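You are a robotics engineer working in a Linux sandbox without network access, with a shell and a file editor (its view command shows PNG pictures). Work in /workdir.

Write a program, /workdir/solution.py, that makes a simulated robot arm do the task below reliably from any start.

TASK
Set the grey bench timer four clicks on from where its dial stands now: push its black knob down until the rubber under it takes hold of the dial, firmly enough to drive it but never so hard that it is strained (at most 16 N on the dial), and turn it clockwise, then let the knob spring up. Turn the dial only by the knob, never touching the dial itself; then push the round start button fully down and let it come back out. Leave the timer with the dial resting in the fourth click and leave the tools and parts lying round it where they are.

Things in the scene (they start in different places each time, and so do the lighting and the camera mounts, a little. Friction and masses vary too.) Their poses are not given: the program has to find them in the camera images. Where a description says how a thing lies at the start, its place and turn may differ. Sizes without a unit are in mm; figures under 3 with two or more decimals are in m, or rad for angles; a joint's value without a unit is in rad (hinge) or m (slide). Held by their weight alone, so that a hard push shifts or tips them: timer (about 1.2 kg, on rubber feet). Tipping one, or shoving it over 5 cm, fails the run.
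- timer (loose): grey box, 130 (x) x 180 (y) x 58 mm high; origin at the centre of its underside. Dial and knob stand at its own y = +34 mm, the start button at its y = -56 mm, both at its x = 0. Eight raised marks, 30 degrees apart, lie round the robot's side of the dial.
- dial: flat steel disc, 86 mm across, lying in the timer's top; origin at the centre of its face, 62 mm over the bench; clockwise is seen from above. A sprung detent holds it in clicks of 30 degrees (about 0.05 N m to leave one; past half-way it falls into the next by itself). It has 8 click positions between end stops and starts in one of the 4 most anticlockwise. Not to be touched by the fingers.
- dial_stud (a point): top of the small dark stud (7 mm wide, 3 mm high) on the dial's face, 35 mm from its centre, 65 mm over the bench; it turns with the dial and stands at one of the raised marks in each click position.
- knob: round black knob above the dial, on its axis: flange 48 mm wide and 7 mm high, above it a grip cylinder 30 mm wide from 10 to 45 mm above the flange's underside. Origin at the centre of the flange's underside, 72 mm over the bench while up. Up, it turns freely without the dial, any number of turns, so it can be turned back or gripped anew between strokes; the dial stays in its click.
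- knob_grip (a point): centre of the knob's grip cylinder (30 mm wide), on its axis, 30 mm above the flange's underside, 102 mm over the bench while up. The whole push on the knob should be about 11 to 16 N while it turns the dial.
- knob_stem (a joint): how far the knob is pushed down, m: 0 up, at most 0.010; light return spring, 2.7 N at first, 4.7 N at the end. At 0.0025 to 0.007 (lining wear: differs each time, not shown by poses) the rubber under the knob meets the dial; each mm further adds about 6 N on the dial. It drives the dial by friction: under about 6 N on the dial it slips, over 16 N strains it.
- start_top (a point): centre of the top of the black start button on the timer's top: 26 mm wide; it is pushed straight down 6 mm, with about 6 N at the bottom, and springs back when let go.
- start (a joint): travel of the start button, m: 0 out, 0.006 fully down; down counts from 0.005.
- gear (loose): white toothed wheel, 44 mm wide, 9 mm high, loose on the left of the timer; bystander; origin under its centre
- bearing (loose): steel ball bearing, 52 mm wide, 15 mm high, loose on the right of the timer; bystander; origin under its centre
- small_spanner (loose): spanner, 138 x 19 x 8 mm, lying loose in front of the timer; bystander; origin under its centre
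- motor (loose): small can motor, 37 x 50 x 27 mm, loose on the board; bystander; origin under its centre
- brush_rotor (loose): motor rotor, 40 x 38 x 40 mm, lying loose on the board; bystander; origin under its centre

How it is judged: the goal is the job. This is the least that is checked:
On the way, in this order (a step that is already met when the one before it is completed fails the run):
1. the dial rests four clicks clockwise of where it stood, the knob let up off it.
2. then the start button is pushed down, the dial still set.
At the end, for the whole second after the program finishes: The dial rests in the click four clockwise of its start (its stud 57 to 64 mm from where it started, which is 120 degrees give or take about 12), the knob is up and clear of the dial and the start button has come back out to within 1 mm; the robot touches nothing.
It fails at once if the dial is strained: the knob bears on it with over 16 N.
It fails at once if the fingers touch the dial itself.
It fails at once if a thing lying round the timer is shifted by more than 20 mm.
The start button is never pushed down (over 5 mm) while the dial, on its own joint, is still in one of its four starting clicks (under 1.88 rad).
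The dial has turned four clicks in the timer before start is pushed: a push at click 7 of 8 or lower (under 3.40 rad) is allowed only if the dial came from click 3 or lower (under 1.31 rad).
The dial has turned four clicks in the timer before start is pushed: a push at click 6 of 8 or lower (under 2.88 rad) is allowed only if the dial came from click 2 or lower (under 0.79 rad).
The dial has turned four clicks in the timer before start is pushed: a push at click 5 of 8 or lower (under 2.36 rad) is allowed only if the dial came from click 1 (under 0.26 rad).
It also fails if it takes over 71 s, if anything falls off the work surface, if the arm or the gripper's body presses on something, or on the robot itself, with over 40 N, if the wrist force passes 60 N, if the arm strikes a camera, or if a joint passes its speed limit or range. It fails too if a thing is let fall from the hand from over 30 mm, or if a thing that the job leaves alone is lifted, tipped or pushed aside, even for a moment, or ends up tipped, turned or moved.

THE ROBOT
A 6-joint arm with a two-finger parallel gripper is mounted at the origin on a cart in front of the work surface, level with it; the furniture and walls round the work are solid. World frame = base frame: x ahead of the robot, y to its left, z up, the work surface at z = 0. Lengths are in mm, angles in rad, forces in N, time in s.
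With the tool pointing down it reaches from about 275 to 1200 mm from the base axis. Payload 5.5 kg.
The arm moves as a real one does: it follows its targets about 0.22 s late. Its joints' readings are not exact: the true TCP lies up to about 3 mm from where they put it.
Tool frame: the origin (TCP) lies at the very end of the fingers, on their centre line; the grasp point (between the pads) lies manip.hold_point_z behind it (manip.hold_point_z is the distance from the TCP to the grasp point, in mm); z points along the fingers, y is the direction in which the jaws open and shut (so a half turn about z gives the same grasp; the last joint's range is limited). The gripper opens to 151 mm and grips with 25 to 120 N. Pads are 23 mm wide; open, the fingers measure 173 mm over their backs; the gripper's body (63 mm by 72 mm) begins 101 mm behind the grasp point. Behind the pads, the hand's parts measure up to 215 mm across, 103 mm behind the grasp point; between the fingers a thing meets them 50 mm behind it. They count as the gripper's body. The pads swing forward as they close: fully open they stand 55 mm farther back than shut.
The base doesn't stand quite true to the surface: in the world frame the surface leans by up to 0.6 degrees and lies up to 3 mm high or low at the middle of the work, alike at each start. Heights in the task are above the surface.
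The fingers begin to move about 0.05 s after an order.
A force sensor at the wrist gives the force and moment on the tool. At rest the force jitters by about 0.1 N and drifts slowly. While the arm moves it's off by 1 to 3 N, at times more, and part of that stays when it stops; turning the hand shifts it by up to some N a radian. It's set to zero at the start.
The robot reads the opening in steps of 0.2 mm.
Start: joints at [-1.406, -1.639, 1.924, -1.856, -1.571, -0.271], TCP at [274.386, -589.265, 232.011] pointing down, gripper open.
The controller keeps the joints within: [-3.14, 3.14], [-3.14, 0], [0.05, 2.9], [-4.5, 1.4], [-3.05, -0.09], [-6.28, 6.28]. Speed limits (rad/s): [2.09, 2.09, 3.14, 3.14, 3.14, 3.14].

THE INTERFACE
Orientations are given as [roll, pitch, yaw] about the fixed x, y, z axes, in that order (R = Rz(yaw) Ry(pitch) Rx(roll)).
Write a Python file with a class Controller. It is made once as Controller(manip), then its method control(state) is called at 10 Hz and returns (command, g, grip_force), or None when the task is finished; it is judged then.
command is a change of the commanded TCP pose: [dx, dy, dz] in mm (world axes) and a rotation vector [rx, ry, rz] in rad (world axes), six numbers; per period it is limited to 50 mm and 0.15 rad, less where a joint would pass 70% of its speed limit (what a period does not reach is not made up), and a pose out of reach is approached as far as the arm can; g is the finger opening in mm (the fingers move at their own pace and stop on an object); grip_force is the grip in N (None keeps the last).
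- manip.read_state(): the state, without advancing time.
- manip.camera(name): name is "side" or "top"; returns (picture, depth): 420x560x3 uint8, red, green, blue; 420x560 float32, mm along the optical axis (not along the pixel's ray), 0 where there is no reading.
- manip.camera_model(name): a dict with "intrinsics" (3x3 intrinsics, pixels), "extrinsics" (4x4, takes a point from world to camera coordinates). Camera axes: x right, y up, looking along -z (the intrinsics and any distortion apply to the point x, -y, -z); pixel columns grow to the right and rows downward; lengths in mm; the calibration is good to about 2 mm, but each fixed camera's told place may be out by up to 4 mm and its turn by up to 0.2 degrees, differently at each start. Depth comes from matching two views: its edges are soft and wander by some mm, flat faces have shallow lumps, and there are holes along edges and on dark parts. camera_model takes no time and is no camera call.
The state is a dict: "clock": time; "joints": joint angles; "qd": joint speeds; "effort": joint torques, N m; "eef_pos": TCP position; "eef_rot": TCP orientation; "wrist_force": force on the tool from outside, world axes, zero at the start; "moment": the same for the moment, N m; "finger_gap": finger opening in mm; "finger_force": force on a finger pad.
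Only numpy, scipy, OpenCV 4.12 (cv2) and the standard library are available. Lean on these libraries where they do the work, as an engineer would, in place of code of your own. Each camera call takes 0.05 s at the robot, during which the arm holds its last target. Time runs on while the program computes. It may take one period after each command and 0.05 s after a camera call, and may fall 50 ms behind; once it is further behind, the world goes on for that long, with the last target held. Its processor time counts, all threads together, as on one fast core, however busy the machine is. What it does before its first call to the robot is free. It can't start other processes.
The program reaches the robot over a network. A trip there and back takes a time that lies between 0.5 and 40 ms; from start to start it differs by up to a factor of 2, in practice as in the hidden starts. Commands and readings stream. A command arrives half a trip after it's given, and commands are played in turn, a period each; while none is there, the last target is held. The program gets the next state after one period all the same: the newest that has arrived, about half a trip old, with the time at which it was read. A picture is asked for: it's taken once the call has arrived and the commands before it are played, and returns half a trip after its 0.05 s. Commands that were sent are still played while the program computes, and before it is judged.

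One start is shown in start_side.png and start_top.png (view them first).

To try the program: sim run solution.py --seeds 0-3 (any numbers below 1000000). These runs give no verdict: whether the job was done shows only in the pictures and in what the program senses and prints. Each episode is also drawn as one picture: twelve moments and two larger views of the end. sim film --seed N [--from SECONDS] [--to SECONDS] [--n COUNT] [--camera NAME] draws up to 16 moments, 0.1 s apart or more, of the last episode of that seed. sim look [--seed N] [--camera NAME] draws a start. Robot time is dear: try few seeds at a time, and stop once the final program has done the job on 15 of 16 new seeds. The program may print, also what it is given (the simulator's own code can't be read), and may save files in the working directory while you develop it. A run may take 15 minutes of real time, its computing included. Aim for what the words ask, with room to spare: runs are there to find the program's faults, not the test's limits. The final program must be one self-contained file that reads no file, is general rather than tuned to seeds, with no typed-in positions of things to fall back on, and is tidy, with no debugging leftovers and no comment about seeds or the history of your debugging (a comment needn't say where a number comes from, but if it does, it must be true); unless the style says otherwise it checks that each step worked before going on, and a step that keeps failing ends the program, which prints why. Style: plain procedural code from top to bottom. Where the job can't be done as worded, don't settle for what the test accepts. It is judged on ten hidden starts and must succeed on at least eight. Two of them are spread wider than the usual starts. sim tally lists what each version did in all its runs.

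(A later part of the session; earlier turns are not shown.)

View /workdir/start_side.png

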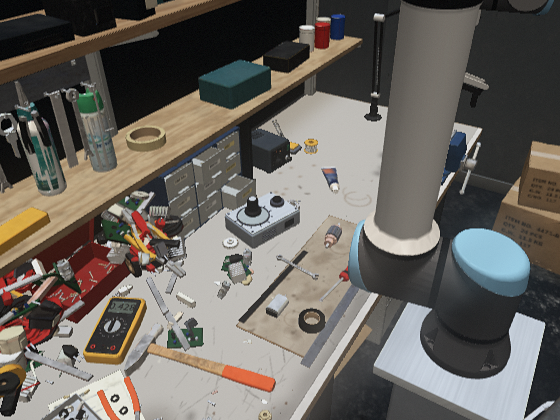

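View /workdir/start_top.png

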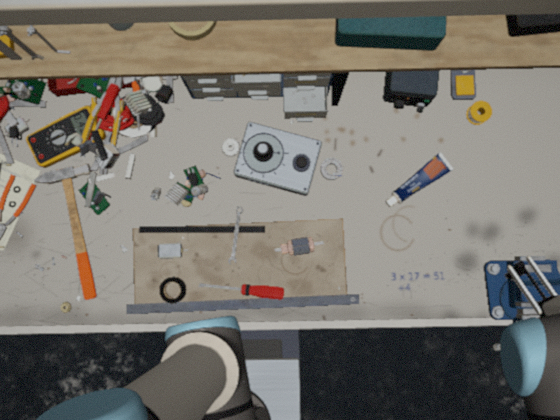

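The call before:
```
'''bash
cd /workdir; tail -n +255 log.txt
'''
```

```text
25.89 twist z80.96 [ 599.84 -131.05   81.50] 42.4 49.6 F [-6.28  2.07 12.28] M [1015 2223   35] g 20.0 29.2 26.0
25.99 twist z80.96 [ 599.85 -131.06   81.51] 39.0 46.8 F [-6.66  1.88 12.61] M [1027 2199   33] g 20.0 29.2 26.0
26.09 twist z80.96 [ 599.86 -131.06   81.51] 35.3 43.8 F [-6.23  1.58 12.58] M [1011 2174   19] g 20.0 29.2 26.0
26.19 twist z80.96 [ 599.85 -131.05   81.51] 31.3 40.4 F [-6.63  1.80 11.83] M [1027 2161    3] g 20.0 29.2 26.0
26.29 twist z80.96 [ 599.87 -131.06   81.51] 27.2 36.9 F [-6.18  2.16 12.14] M [1026 2112   -6] g 20.0 29.2 26.0
26.39 twist z80.96 [ 599.88 -131.06   81.52] 23.0 33.1 F [-5.59  1.16 12.43] M [1020 2091  -16] g 20.0 29.2 26.0
26.49 twist z80.96 [ 599.87 -131.06   81.51] 18.5 29.1 F [-5.84  2.24 12.72] M [1021 2070  -27] g 20.0 29.2 26.0
26.59 twist z80.96 [ 599.89 -131.06   81.53] 14.0 24.9 F [-6.31  2.02 12.55] M [ 976 2066   44] g 20.0 29.2 26.0
26.69 twist z80.96 [ 599.88 -131.08   81.53] 9.4 20.6 F [-5.99  2.58 12.15] M [ 996 2031   38] g 20.0 29.2 26.0
26.79 twist z80.96 [ 599.89 -131.08   81.54] 4.7 16.1 F [-6.45  2.16 12.00] M [ 977 1996   37] g 20.0 29.2 26.0
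26.89 twist z80.96 [ 599.91 -131.08   81.54] 0.0 11.6 F [-5.78  2.62 11.80] M [ 950 1971   30] g 20.0 29.2 26.0
26.99 twist z80.96 [ 599.91 -131.07   81.54] -4.7 6.9 F [-6.06  1.83 12.14] M [ 942 1957   36] g 20.0 29.2 26.0
27.09 twist z80.96 [ 599.92 -131.10   81.56] -9.4 2.3 F [-5.01  2.03 11.75] M [ 937 1951   18] g 20.0 29.2 26.0
27.19 twist z80.96 [ 599.92 -131.09   81.55] -14.0 -2.4 F [-6.01  2.05 12.68] M [ 871 1920   41] g 20.0 29.2 26.0
27.29 twist z80.96 [ 599.93 -131.11   81.55] -18.5 -7.1 F [-5.37  2.15 11.40] M [ 870 1927   39] g 20.0 29.2 26.0
27.39 twist z80.96 [ 599.92 -131.11   81.55] -23.0 -11.7 F [-5.61  2.15 11.66] M [ 845 1920   42] g 20.0 29.2 26.0
27.49 twist z80.96 [ 599.93 -131.13   81.57] -27.2 -16.3 F [-5.39  2.47 12.54] M [ 824 1892   44] g 20.0 29.2 26.0
27.59 twist z80.96 [ 599.92 -131.12   81.55] -31.3 -20.7 F [-5.52  2.61 12.14] M [ 784 1915   33] g 20.0 29.2 26.0
27.69 twist z80.96 [ 599.93 -131.13   81.57] -35.3 -25.0 F [-5.38  1.88 11.54] M [ 747 1905   41] g 20.0 29.2 26.0
27.79 twist z80.96 [ 599.93 -131.13   81.56] -39.0 -29.2 F [-5.29  2.34 12.18] M [ 729 1893   23] g 20.0 29.2 26.0
27.89 twist z80.96 [ 599.92 -131.15   81.56] -42.4 -33.2 F [-5.08  1.67 11.86] M [ 711 1920   19] g 20.0 29.2 26.0
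27.99 twist z80.96 [ 599.92 -131.15   81.56] -45.6 -37.0 F [-5.22  2.03 11.93] M [ 721 1916   27] g 20.0 29.2 26.0
28.09 twist z80.96 [ 599.92 -131.15   81.56] -48.5 -40.5 F [-4.78  1.91 11.82] M [ 685 1922   25] g 20.0 29.2 26.0
28.19 twist z80.96 [ 599.92 -131.16   81.56] -51.2 -43.9 F [-5.35  1.59 11.96] M [ 636 1941   46] g 20.0 29.2 26.0
28.29 twist z80.96 [ 599.92 -131.15   81.56] -53.5 -46.9 F [-5.49  1.96 11.97] M [ 634 1948   22] g 20.0 29.2 26.0
28.39 twist z80.96 [ 599.93 -131.16   81.56] -55.4 -49.6 F [-5.10  1.74 12.02] M [ 615 1939   28] g 20.0 29.2 26.0
28.49 twist z80.96 [ 599.92 -131.16   81.56] -57.1 -52.1 F [-5.23  1.54 11.66] M [ 630 1958   29] g 20.0 29.2 26.0
28.59 twist z80.96 [ 599.92 -131.17   81.58] -58.3 -54.2 F [-5.22  1.66 11.49] M [ 603 1964   41] g 20.0 29.2 26.0
28.69 twist z80.96 [ 599.92 -131.18   81.57] -59.3 -56.0 F [-5.10  1.87 11.98] M [ 607 1956   15] g 20.0 29.2 26.0
28.79 twist z80.96 [ 599.92 -131.17   81.56] -59.8 -57.4 F [-5.28  1.66 12.01] M [ 625 1957   29] g 20.0 29.2 26.0
28.89 twist z80.96 [ 599.92 -131.17   81.56] -60.0 -58.5 F [-5.24  1.55 12.04] M [ 577 1987    9] g 20.0 29.2 26.0
28.99 twist z80.96 [ 599.92 -131.17   81.57] -60.0 -59.2 F [-4.96  1.53 12.03] M [ 565 1978   20] g 20.0 29.2 26.0
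29.09 twist z80.96 [ 599.91 -131.18   81.56] -60.0 -59.7 F [-5.04  1.58 11.92] M [ 568 1974   24] g 20.0 29.2 26.0
29.19 twist z80.96 [ 599.92 -131.17   81.56] -60.0 -59.8 F [-5.21  1.49 11.97] M [ 594 1976   21] g 20.0 29.2 26.0
29.29 twist z80.96 [ 599.92 -131.17   81.57] -60.0 -59.9 F [-5.10  1.50 11.83] M [ 598 1968   25] g 20.0 29.2 26.0
29.39 twist z80.96 [ 599.92 -131.17   81.56] -60.0 -60.0 F [-5.18  1.67 11.76] M [ 589 1970   24] g 20.0 29.2 26.0
29.49 twist z80.96 [ 599.91 -131.18   81.57] -60.0 -60.0 F [-5.14  1.74 11.91] M [ 604 1984   35] g 20.0 29.2 26.0
29.59 up z81.16 [ 599.90 -131.17   81.56] -60.0 -60.0 F [-5.25  1.59 11.87] M [ 545 1976   -5] g 20.0 29.2 26.0
29.69 up z81.73 [ 599.91 -131.19   81.61] -60.0 -60.0 F [-4.97  1.50 11.53] M [ 548 1934   -9] g 20.0 29.2 26.0
29.79 up z82.62 [ 599.89 -131.17   81.78] -60.0 -60.0 F [-4.69  1.60 10.59] M [ 489 1752    0] g 20.0 29.2 25.9
29.89 up z83.74 [ 599.86 -131.14   82.18] -60.0 -60.0 F [-3.75  1.19  8.62] M [ 367 1419    7] g 20.0 29.2 25.7
29.99 up z84.98 [ 599.78 -131.09   82.78] -60.0 -60.0 F [-2.78  0.95  5.74] M [ 200 1043   -7] g 20.0 29.2 25.4
30.09 up z86.22 [ 599.74 -131.06   83.62] -60.0 -60.0 F [-1.66  0.03  3.74] M [ 36 600   5] g 20.0 29.2 25.1
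30.19 up z87.34 [ 599.74 -131.06   84.70] -60.0 -60.0 F [-1.62  0.13  3.61] M [ 40 577   3] g 20.0 29.2 25.1
30.29 up z88.23 [ 599.74 -131.06   85.84] -60.0 -60.0 F [-1.39  0.38  3.27] M [ 41 538   0] g 20.0 29.2 25.1
30.39 up z88.80 [ 599.73 -131.06   86.92] -60.0 -60.0 F [-1.25  0.29  2.87] M [ 46 524  15] g 20.0 29.2 25.1
30.49 up z89.00 [ 599.71 -131.04   87.82] -60.0 -60.0 F [-1.27  0.38  3.02] M [ 42 487   4] g 20.0 29.2 25.1
30.59 up z89.00 [ 599.73 -131.05   88.48] -60.0 -60.0 F [-1.14  0.16  2.83] M [ 36 450  10] g 20.0 29.2 25.1
30.69 up z89.00 [ 599.75 -131.05   88.88] -60.0 -60.0 F [-1.13  0.06  2.83] M [ -8 353   2] g 20.0 29.2 25.0
30.79 up z89.00 [ 599.74 -131.05   89.05] -60.0 -60.0 F [-1.06  0.20  2.85] M [ -3 338  -4] g 20.0 29.2 25.0
30.89 up z89.00 [ 599.75 -131.05   89.13] -60.0 -60.0 F [-1.06  0.06  2.83] M [ -6 332  -5] g 20.0 29.2 25.0
30.99 up z89.00 [ 599.74 -131.06   89.16] -60.0 -60.0 F [-0.98  0.05  2.86] M [-20 317  15] g 20.0 29.2 25.0
31.09 open z89.00 [ 599.72 -131.04   89.16] -60.0 -60.0 F [-1.11 -0.60 -0.78] M [-147  302    0] g 50.0 30.5 0.3
31.19 open z89.00 [ 599.62 -130.95   89.01] -60.0 -60.0 F [-0.01  0.09  0.16] M [ 15  14 -12] g 50.0 46.1 0.0
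31.29 open z89.00 [ 599.62 -130.94   89.00] -60.0 -60.0 F [-0.04  0.13  0.05] M [-15  18  -4] g 50.0 49.9 0.0
31.39 open z89.00 [ 599.62 -130.95   89.01] -60.0 -60.0 F [-0.05  0.12  0.19] M [13 -2  3] g 50.0 49.9 0.0
31.49 open z89.00 [ 599.63 -130.95   89.01] -60.0 -60.0 F [-0.02  0.10  0.16] M [17 32 20] g 50.0 49.9 0.0
31.59 open z89.00 [ 599.62 -130.95   89.00] -60.0 -60.0 F [0.02 0.18 0.10] M [ 0  8 14] g 50.0 49.9 0.0
31.69 away z90.74 [ 599.62 -130.94   89.01] -60.0 -60.0 F [-0.01  0.19 -0.01] M [2 8 0] g 50.0 49.9 0.0
31.79 away z95.78 [ 599.58 -130.92   89.40] -60.0 -60.0 F [ 0.02  0.25 -0.27] M [17  8  9] g 50.0 49.9 0.0
31.89 away z103.63 [ 599.53 -130.91   91.16] -60.0 -60.0 F [-0.14  0.14 -0.54] M [ 1  8 -2] g 50.0 49.9 0.0
31.99 away z113.53 [ 599.52 -130.90   95.18] -60.0 -60.0 F [-0.03  0.20 -0.55] M [16 16  1] g 50.0 49.9 0.0
32.09 away z124.50 [ 599.55 -130.92  101.62] -60.0 -60.0 F [-0.18  0.33 -0.73] M [-6  6 14] g 50.0 49.9 0.0
32.19 away z135.47 [ 599.64 -130.96  110.12] -60.0 -60.0 F [-0.09  0.19 -0.25] M [0 9 0] g 50.0 49.9 0.0
32.29 away z145.37 [ 599.72 -131.00  119.95] -60.0 -60.0 F [ 0.31  0.02 -0.73] M [16 15 -3] g 50.0 49.9 0.0
32.39 away z153.22 [ 599.79 -131.04  130.19] -60.0 -60.0 F [-0.09  0.18  0.20] M [14 27  0] g 50.0 49.9 0.0
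32.49 away z158.26 [ 599.83 -131.06  139.87] -60.0 -60.0 F [0.19 1.02 0.68] M [14 26 -9] g 50.0 49.9 0.0
32.59 away z160.00 [ 599.84 -131.06  148.04] -60.0 -60.0 F [-0.34 -0.31  0.70] M [-10  24  -6] g 50.0 49.9 0.0
32.69 away z160.33 [ 599.83 -131.06  153.92] -59.3 -60.0 F [-0.01  0.60  0.83] M [ 35  16 -10] g 50.0 49.9 0.0
32.79 away z161.30 [ 599.43 -131.64  157.35] -57.4 -59.8 F [-0.06  0.35  0.75] M [ 95 -25   4] g 50.0 49.9 0.0
32.89 away z162.86 [ 597.85 -134.26  159.25] -54.3 -59.1 F [ 0.71  0.41 -0.15] M [118 -40   7] g 50.0 49.9 0.0
32.99 away z164.96 [ 594.41 -140.34  160.72] -50.1 -57.5 F [ 0.12  0.71 -0.26] M [148 -58  -9] g 50.0 49.9 0.0
33.09 away z167.50 [ 588.81 -150.43  162.34] -45.0 -54.9 F [ 0.37  1.74 -0.13] M [150 -48   9] g 50.0 49.9 0.0
33.19 away z170.36 [ 581.06 -164.46  164.29] -39.3 -51.3 F [1.22 1.25 0.29] M [126 -57  -1] g 50.0 49.9 0.0
33.29 away z173.43 [ 571.40 -181.98  166.61] -33.1 -46.7 F [0.68 2.19 0.46] M [109 -36  -1] g 50.0 49.9 0.0
33.39 away z176.57 [ 560.20 -202.24  169.27] -26.9 -41.5 F [-1.26  0.96  0.58] M [ 71 -16   0] g 50.0 49.9 0.0
33.49 away z179.64 [ 547.89 -224.38  172.16] -20.7 -35.8 F [-0.18  1.68  0.31] M [37 -4 -8] g 50.0 49.9 0.0
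33.59 away z182.50 [ 535.00 -247.44  175.16] -15.0 -29.8 F [ 0.19 -0.38  0.22] M [15 11  0] g 50.0 49.9 0.0
33.69 away z185.04 [ 522.07 -270.39  178.15] -9.9 -23.8 F [-0.12  0.16  0.45] M [-25  46   7] g 50.0 49.9 0.0
33.79 away z187.14 [ 509.65 -292.27  181.00] -5.7 -18.1 F [ 0.79 -1.47  0.98] M [-66  54  -4] g 50.0 49.9 0.0
33.89 away z188.70 [ 498.29 -312.11  183.60] -2.6 -12.9 F [-0.21 -1.54  1.02] M [-96  78  21] g 50.0 49.9 0.0
33.99 away z189.67 [ 488.50 -329.07  185.82] -0.7 -8.5 F [-0.76 -1.30  0.89] M [-134  104    1] g 50.0 49.9 0.0
34.09 away z190.00 [ 480.72 -342.41  187.58] 0.0 -5.0 F [-0.98 -1.18  0.88] M [-137   93   12] g 50.0 49.9 0.0
34.19 away z190.00 [ 475.32 -351.58  188.80] 0.0 -2.6 F [-1.32 -1.45 -0.59] M [-145  107   -2] g 0.0 48.6 0.0
34.29 away z190.00 [ 472.25 -356.74  189.46] 0.0 -1.2 F [-1.04 -0.66 -0.07] M [-78  75  17] g 0.0 33.0 0.0
34.39 away z190.00 [ 470.75 -359.13  189.76] 0.0 -0.5 F [-1.08 -0.61 -0.15] M [-46  51  -3] g 0.0 17.1 0.0
34.49 away z190.00 [ 470.10 -360.18  189.89] 0.0 -0.2 F [-0.62 -0.16  0.14] M [-14  45  -1] g 0.0 1.3 0.0
34.98 away z189.45 [ 469.64 -360.92  190.01] 0.0 -0.0 F [-0.67 -0.14  0.13] M [-11  22   4] g 0.0 0.0 0.0
35.08 away z187.84 [ 469.95 -360.56  189.88] 0.0 -0.0 F [-0.65 -0.63  0.15] M [-62  62  10] g 0.0 0.0 0.0
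35.18 away z185.23 [ 471.26 -358.98  189.33] 0.0 -0.0 F [-1.18 -0.61  0.43] M [-73  89  28] g 0.0 0.0 0.0
35.28 away z181.73 [ 474.24 -355.29  188.01] 0.0 -0.0 F [-1.63 -0.67  0.67] M [-75 106   5] g 0.0 0.0 0.0
35.38 away z177.50 [ 479.19 -349.18  185.84] 0.0 -0.0 F [-0.78 -0.43  0.37] M [-90  93   5] g 0.0 0.0 0.0
35.48 away z172.73 [ 486.06 -340.70  182.82] 0.0 -0.0 F [-1.58 -1.28  0.65] M [-77  75  18] g 0.0 0.0 0.0
35.58 away z167.61 [ 494.61 -330.08  179.03] 0.0 -0.0 F [-0.09 -1.22  0.01] M [-65  74  -2] g 0.0 0.0 0.0
35.68 away z162.39 [ 504.52 -317.78  174.65] 0.0 -0.0 F [-0.68 -0.63  0.07] M [-33  62   5] g 0.0 0.0 0.0
35.78 away z157.27 [ 515.34 -304.30  169.86] 0.0 -0.0 F [-0.01  0.23 -0.56] M [-16  50   5] g 0.0 0.0 0.0
35.88 away z152.50 [ 526.61 -290.20  164.86] 0.0 -0.0 F [-0.84 -0.41  0.42] M [-18  26  17] g 0.0 0.0 0.0
35.98 away z148.27 [ 537.82 -276.10  159.86] 0.0 -0.0 F [-0.40 -0.32  0.37] M [22 12  0] g 0.0 0.0 0.0
36.08 away z144.77 [ 548.49 -262.60  155.07] 0.0 0.0 F [-0.81  0.40  0.31] M [ 35 -10 -12] g 0.0 0.0 0.0
36.18 away z142.16 [ 558.18 -250.31  150.76] 0.0 0.0 F [-1.29  0.19 -0.48] M [ 54 -20  18] g 0.0 -0.0 0.0
36.28 away z140.55 [ 566.42 -239.73  147.02] 0.0 0.0 F [-0.60 -0.19 -0.36] M [ 73 -40  12] g 0.0 -0.0 0.0
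36.38 away z140.00 [ 572.91 -231.41  144.09] 0.0 0.0 F [-0.74  0.26 -0.57] M [ 86 -40   4] g 0.0 -0.0 0.0
36.48 away z138.83 [ 577.36 -225.64  142.06] 0.0 0.0 F [ 0.03  0.20 -0.17] M [ 83 -44  10] g 0.0 -0.0 0.0
36.58 away z135.42 [ 579.89 -222.39  140.65] 0.0 0.0 F [-0.45  0.24  0.26] M [46 -9 -4] g 0.0 -0.0 0.0
36.68 away z130.11 [ 581.14 -220.89  138.94] 0.0 0.0 F [-0.58 -0.14  0.01] M [10 16  6] g 0.0 0.0 0.0
36.78 away z123.42 [ 581.69 -220.23  135.99] 0.0 0.0 F [-0.77  0.10  0.47] M [20 34  1] g 0.0 0.0 0.0
36.88 away z116.00 [ 581.93 -219.96  131.51] 0.0 0.0 F [-0.94  0.02  0.46] M [11 54 18] g 0.0 0.0 0.0
36.98 away z108.58 [ 582.04 -219.84  125.73] 0.0 0.0 F [-0.23 -0.05  0.45] M [ 2 27 13] g 0.0 0.0 0.0
37.08 away z101.89 [ 582.07 -219.80  119.05] 0.0 -0.0 F [-0.71 -0.68  0.52] M [-9 28 20] g 0.0 -0.0 0.0
37.18 away z96.58 [ 582.06 -219.76  112.11] 0.0 -0.0 F [-0.67 -0.44  0.13] M [-12  38  -9] g 0.0 0.0 0.0
37.28 away z93.17 [ 582.04 -219.72  105.57] 0.0 -0.0 F [-0.51 -0.44 -0.50] M [-2 37  4] g 0.0 0.0 0.0
37.38 away z92.00 [ 581.98 -219.68  100.04] 0.0 -0.0 F [-0.54 -0.39  0.13] M [ 8 48 12] g 0.0 0.0 0.0
37.48 away z92.00 [ 581.94 -219.65   96.09] 0.0 0.0 F [-0.88 -0.49 -0.52] M [-7 33 12] g 0.0 -0.0 0.0
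37.58 away z92.00 [ 581.93 -219.64   93.83] 0.0 -0.0 F [-0.69 -0.28 -0.40] M [ 4 35 14] g 0.0 0.0 0.0
37.68 away z92.00 [ 581.95 -219.65   92.78] 0.0 -0.0 F [-0.86 -0.27  0.03] M [-7 36  3] g 0.0 0.0 0.0
37.78 away z92.00 [ 581.98 -219.68   92.33] 0.0 -0.0 F [-0.76 -0.32  0.18] M [-14  45   6] g 0.0 0.0 0.0
37.88 away z92.00 [ 581.98 -219.68   92.14] 0.0 -0.0 F [-0.91 -0.26  0.19] M [-2 37  3] g 0.0 0.0 0.0
37.98 away z92.00 [ 582.00 -219.68   92.06] 0.0 -0.0 F [-0.72 -0.26  0.16] M [-12  42  11] g 0.0 -0.0 0.0
38.08 away z92.00 [ 581.99 -219.68   92.02] 0.0 -0.0 F [-0.82 -0.16  0.19] M [-11  35   4] g 0.0 0.0 0.0
38.18 btn z91.50 [ 582.00 -219.68   92.01] 0.0 -0.0 F [-0.74 -0.21  0.15] M [-1 35 -1] g 0.0 0.0 0.0
38.28 btn z91.00 [ 582.01 -219.69   91.91] 0.0 -0.0 F [-0.70 -0.15  0.06] M [-8 38 -1] g 0.0 0.0 0.0
38.38 btn z90.50 [ 582.01 -219.70   91.60] 0.0 -0.0 F [-0.58 -0.38  0.28] M [-13  31   9] g 0.0 -0.0 0.0
38.48 btn z90.00 [ 582.00 -219.69   91.18] 0.0 -0.0 F [-0.62 -0.07  0.15] M [ 0 44 -1] g 0.0 0.0 0.0
38.58 btn z89.50 [ 582.00 -219.69   90.72] 0.0 -0.0 F [-0.78 -0.11  0.12] M [-1 32  6] g 0.0 0.0 0.0
38.68 btn z89.00 [ 582.01 -219.69   90.25] 0.0 -0.0 F [-0.55 -0.10  0.06] M [-5 35  7] g 0.0 -0.0 0.0
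38.78 btn z88.50 [ 581.99 -219.69   89.74] 0.0 -0.0 F [-0.47 -0.21  0.14] M [ 0 26 16] g 0.0 -0.0 0.0
38.88 btn z88.00 [ 582.00 -219.70   89.25] 0.0 -0.0 F [-0.79 -0.34  0.08] M [ 7 35  5] g 0.0 0.0 0.0
38.98 btn z87.50 [ 582.00 -219.70   88.75] 0.0 -0.0 F [-0.48  0.14  0.08] M [ 1 20 -1] g 0.0 0.0 0.0
39.08 btn z87.00 [ 581.99 -219.68   88.23] 0.0 -0.0 F [-0.71  0.08  0.11] M [ 7 38 -5] g 0.0 0.0 0.0
39.18 btn z86.50 [ 582.00 -219.69   87.75] 0.0 -0.0 F [-0.92  0.07  0.12] M [ 2 43  2] g 0.0 0.0 0.0
39.28 btn z86.00 [ 582.01 -219.69   87.26] 0.0 -0.0 F [-0.82 -0.15  0.14] M [ 2 26 -7] g 0.0 -0.0 0.0
39.38 btn z85.50 [ 582.01 -219.69   86.75] 0.0 -0.0 F [-0.66 -0.04  0.14] M [-5 45 -3] g 0.0 -0.0 0.0
39.48 btn z85.00 [ 581.99 -219.68   86.25] 0.0 -0.0 F [-0.83 -0.11  0.20] M [ 0 47 -2] g 0.0 0.0 0.0
39.58 btn z84.50 [ 582.00 -219.69   85.75] 0.0 -0.0 F [-0.75 -0.05  0.11] M [ 4 34 12] g 0.0 0.0 0.0
39.68 btn z84.00 [ 582.01 -219.68   85.25] 0.0 -0.0 F [-0.66  0.05  0.42] M [12 45 15] g 0.0 -0.0 0.0
39.78 btn z83.50 [ 582.01 -219.69   84.76] 0.0 0.0 F [-0.81 -0.25  0.15] M [ 5 43  6] g 0.0 0.0 0.0
39.88 btn z83.00 [ 582.00 -219.69   84.25] 0.0 -0.0 F [-0.66 -0.19  0.23] M [ 2 40  0] g 0.0 0.0 0.0
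39.98 btn z82.50 [ 581.99 -219.69   83.74] 0.0 -0.0 F [-0.70 -0.00  0.01] M [ 9 20  0] g 0.0 0.0 0.0
40.08 btn z82.00 [ 582.01 -219.68   83.25] 0.0 0.0 F [-0.89 -0.17  0.32] M [-8 33 11] g 0.0 0.0 0.3
40.18 btn z81.50 [ 582.04 -219.71   82.82] 0.0 0.0 F [-1.35  0.36  1.86] M [150 334  20] g 0.0 0.0 0.9
40.28 btn z81.25 [ 582.04 -219.72   82.34] 0.0 0.0 F [-1.62  0.48  2.38] M [177 392   6] g 0.0 0.0 1.1
40.38 btn z81.00 [ 582.03 -219.73   81.92] 0.0 -0.0 F [-1.77  0.43  2.60] M [209 433   1] g 0.0 0.0 1.3
40.48 btn z80.75 [ 582.04 -219.74   81.58] 0.0 -0.0 F [-1.83  0.42  2.99] M [239 489   5] g 0.0 0.0 1.4
40.58 btn z80.50 [ 582.06 -219.74   81.30] 0.0 0.0 F [-1.92  0.60  3.00] M [250 515   0] g 0.0 0.0 1.5
40.68 btn z80.25 [ 582.05 -219.75   81.03] 0.0 -0.0 F [-1.92  0.44  3.37] M [266 558   8] g 0.0 0.0 1.6
40.78 btn z80.00 [ 582.05 -219.73   80.78] 0.0 0.0 F [-2.14  0.65  3.39] M [281 583   0] g 0.0 0.0 1.6
40.88 btn z79.75 [ 582.04 -219.74   80.53] 0.0 -0.0 F [-2.34  0.81  3.68] M [302 616  -1] g 0.0 0.0 1.7
40.98 btn z79.50 [ 582.06 -219.74   80.30] 0.0 0.0 F [-2.41  0.69  3.67] M [314 637   3] g 0.0 0.0 1.8
41.08 btn z79.25 [ 582.06 -219.75   80.05] 0.0 0.0 F [-2.48  0.75  3.99] M [320 671   6] g 0.0 0.0 1.9
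41.18 btn z79.00 [ 582.07 -219.75   79.82] 0.0 0.0 F [-2.45  0.75  4.07] M [333 695   8] g 0.0 0.0 2.0
41.28 btn z78.75 [ 582.06 -219.74   79.56] 0.0 0.0 F [-2.41  0.78  4.15] M [360 731   9] g 0.0 0.0 2.1
41.38 btn z78.50 [ 582.07 -219.76   79.33] 0.0 -0.0 F [-2.44  0.78  4.34] M [349 762   2] g 0.0 0.0 2.1
41.48 btn z78.25 [ 582.07 -219.76   79.08] 0.0 0.0 F [-2.52  1.12  4.47] M [378 788   3] g 0.0 0.0 2.2
41.58 btn z78.00 [ 582.07 -219.76   78.84] 0.0 0.0 F [-2.62  0.91  4.67] M [396 825  -7] g 0.0 0.0 2.3
41.68 btn z77.75 [ 582.07 -219.76   78.59] 0.0 -0.0 F [-2.93  1.03  4.81] M [401 847   7] g 0.0 0.0 2.4
41.78 btn z77.50 [ 582.06 -219.77   78.34] 0.0 -0.0 F [-2.92  1.05  5.03] M [420 884   6] g 0.0 0.0 2.5
41.88 btn z77.25 [ 582.08 -219.77   78.11] 0.0 0.0 F [-3.06  1.05  5.24] M [448 918   4] g 0.0 0.0 2.6
41.98 btn z77.00 [ 582.07 -219.77   77.85] 0.0 -0.0 F [-2.94  0.95  5.32] M [455 942   0] g 0.0 0.0 2.6
42.08 btn z76.75 [ 582.07 -219.78   77.62] 0.0 -0.0 F [-2.96  1.03  5.46] M [476 957   6] g 0.0 0.0 2.7
42.18 btn z76.50 [ 582.08 -219.78   77.37] 0.0 0.0 F [-3.05  1.02  5.66] M [469 996   4] g 0.0 0.0 2.8
42.28 btn z76.25 [ 582.08 -219.79   77.14] 0.0 -0.0 F [-3.14  1.02  5.82] M [ 490 1026   11] g 0.0 0.0 2.9
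42.38 btn z76.00 [ 582.13 -219.83   77.01] 0.0 0.0 F [-5.42  2.15 10.75] M [ 947 1851    3] g 0.0 0.0 5.4
42.48 btn z76.00 [ 582.16 -219.87   76.90] 0.0 0.0 F [-6.92  3.08 14.60] M [1353 2566   -5] g 0.0 0.0 7.3
42.58 btn z76.00 [ 582.19 -219.92   76.85] 0.0 -0.0 F [-8.27  3.84 17.26] M [1635 3062    0] g 0.0 0.0 8.6
42.68 btn z76.00 [ 582.22 -219.92   76.82] 0.0 0.0 F [-8.80  4.14 18.36] M [1762 3285   -5] g 0.0 0.0 9.1
42.78 btn z76.00 [ 582.23 -219.93   76.82] 0.0 0.0 F [-9.01  4.37 18.79] M [1824 3384   -4] g 0.0 0.0 9.4
42.88 btn z76.00 [ 582.22 -219.93   76.80] 0.0 0.0 F [-9.19  4.40 18.99] M [1839 3434   -3] g 0.0 0.0 9.5
42.98 end z77.57 [ 582.23 -219.94   76.82] 0.0 0.0 F [-9.06  4.37 18.91] M [1834 3409    0] g 0.0 0.0 9.4
43.08 end z82.11 [ 582.15 -219.86   77.02] 0.0 0.0 F [-5.78  2.53 10.45] M [1109 2036    0] g 0.0 0.0 5.2
43.18 end z89.19 [ 582.03 -219.74   78.27] 0.0 0.0 F [-2.64  1.10  4.60] M [392 809  -4] g 0.0 0.0 2.5
43.28 end z98.11 [ 582.01 -219.71   81.79] 0.0 -0.0 F [-1.79 -0.06  2.42] M [228 402   7] g 0.0 0.0 1.3
43.38 end z108.00 [ 581.95 -219.67   87.43] 0.0 -0.0 F [-0.53  0.41 -0.71] M [-6 52  9] g 0.0 0.0 0.0
43.48 end z117.89 [ 582.00 -219.68   95.04] 0.0 -0.0 F [-0.47  0.08 -0.11] M [-2 32 10] g 0.0 0.0 0.0
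43.58 end z126.81 [ 582.05 -219.73  103.89] 0.0 -0.0 F [-0.38 -0.08 -0.42] M [-7 25  0] g 0.0 0.0 0.0
43.68 end z133.89 [ 582.11 -219.78  113.13] 0.0 -0.0 F [-0.55 -0.43  0.11] M [-1 48 13] g 0.0 0.0 0.0
43.78 end z138.43 [ 582.15 -219.81  121.86] 0.0 -0.0 F [-0.65 -0.23  0.93] M [-8 21 10] g 0.0 0.0 0.0
43.88 end z140.00 [ 582.17 -219.81  129.22] 0.0 -0.0 F [-0.38 -0.37  0.56] M [-7 22  1] g 0.0 0.0 0.0
43.98 end z140.00 [ 582.17 -219.81  134.52] 0.0 0.0 F [-0.38 -0.35  0.81] M [ 3 49 12] g 0.0 0.0 0.0
44.08 end z140.00 [ 582.14 -219.79  137.56] 0.0 -0.0 F [-0.79 -0.24  0.31] M [ 9 46 18] g 0.0 0.0 0.0
44.18 end z140.00 [ 582.07 -219.74  138.97] 0.0 -0.0 F [-0.54 -0.03  0.04] M [13 39 12] g 0.0 -0.0 0.0
44.28 end z140.00 [ 582.07 -219.73  139.59] 0.0 -0.0 F [-0.57 -0.00 -0.14] M [ 2 39 -3] g 0.0 0.0 0.0
```

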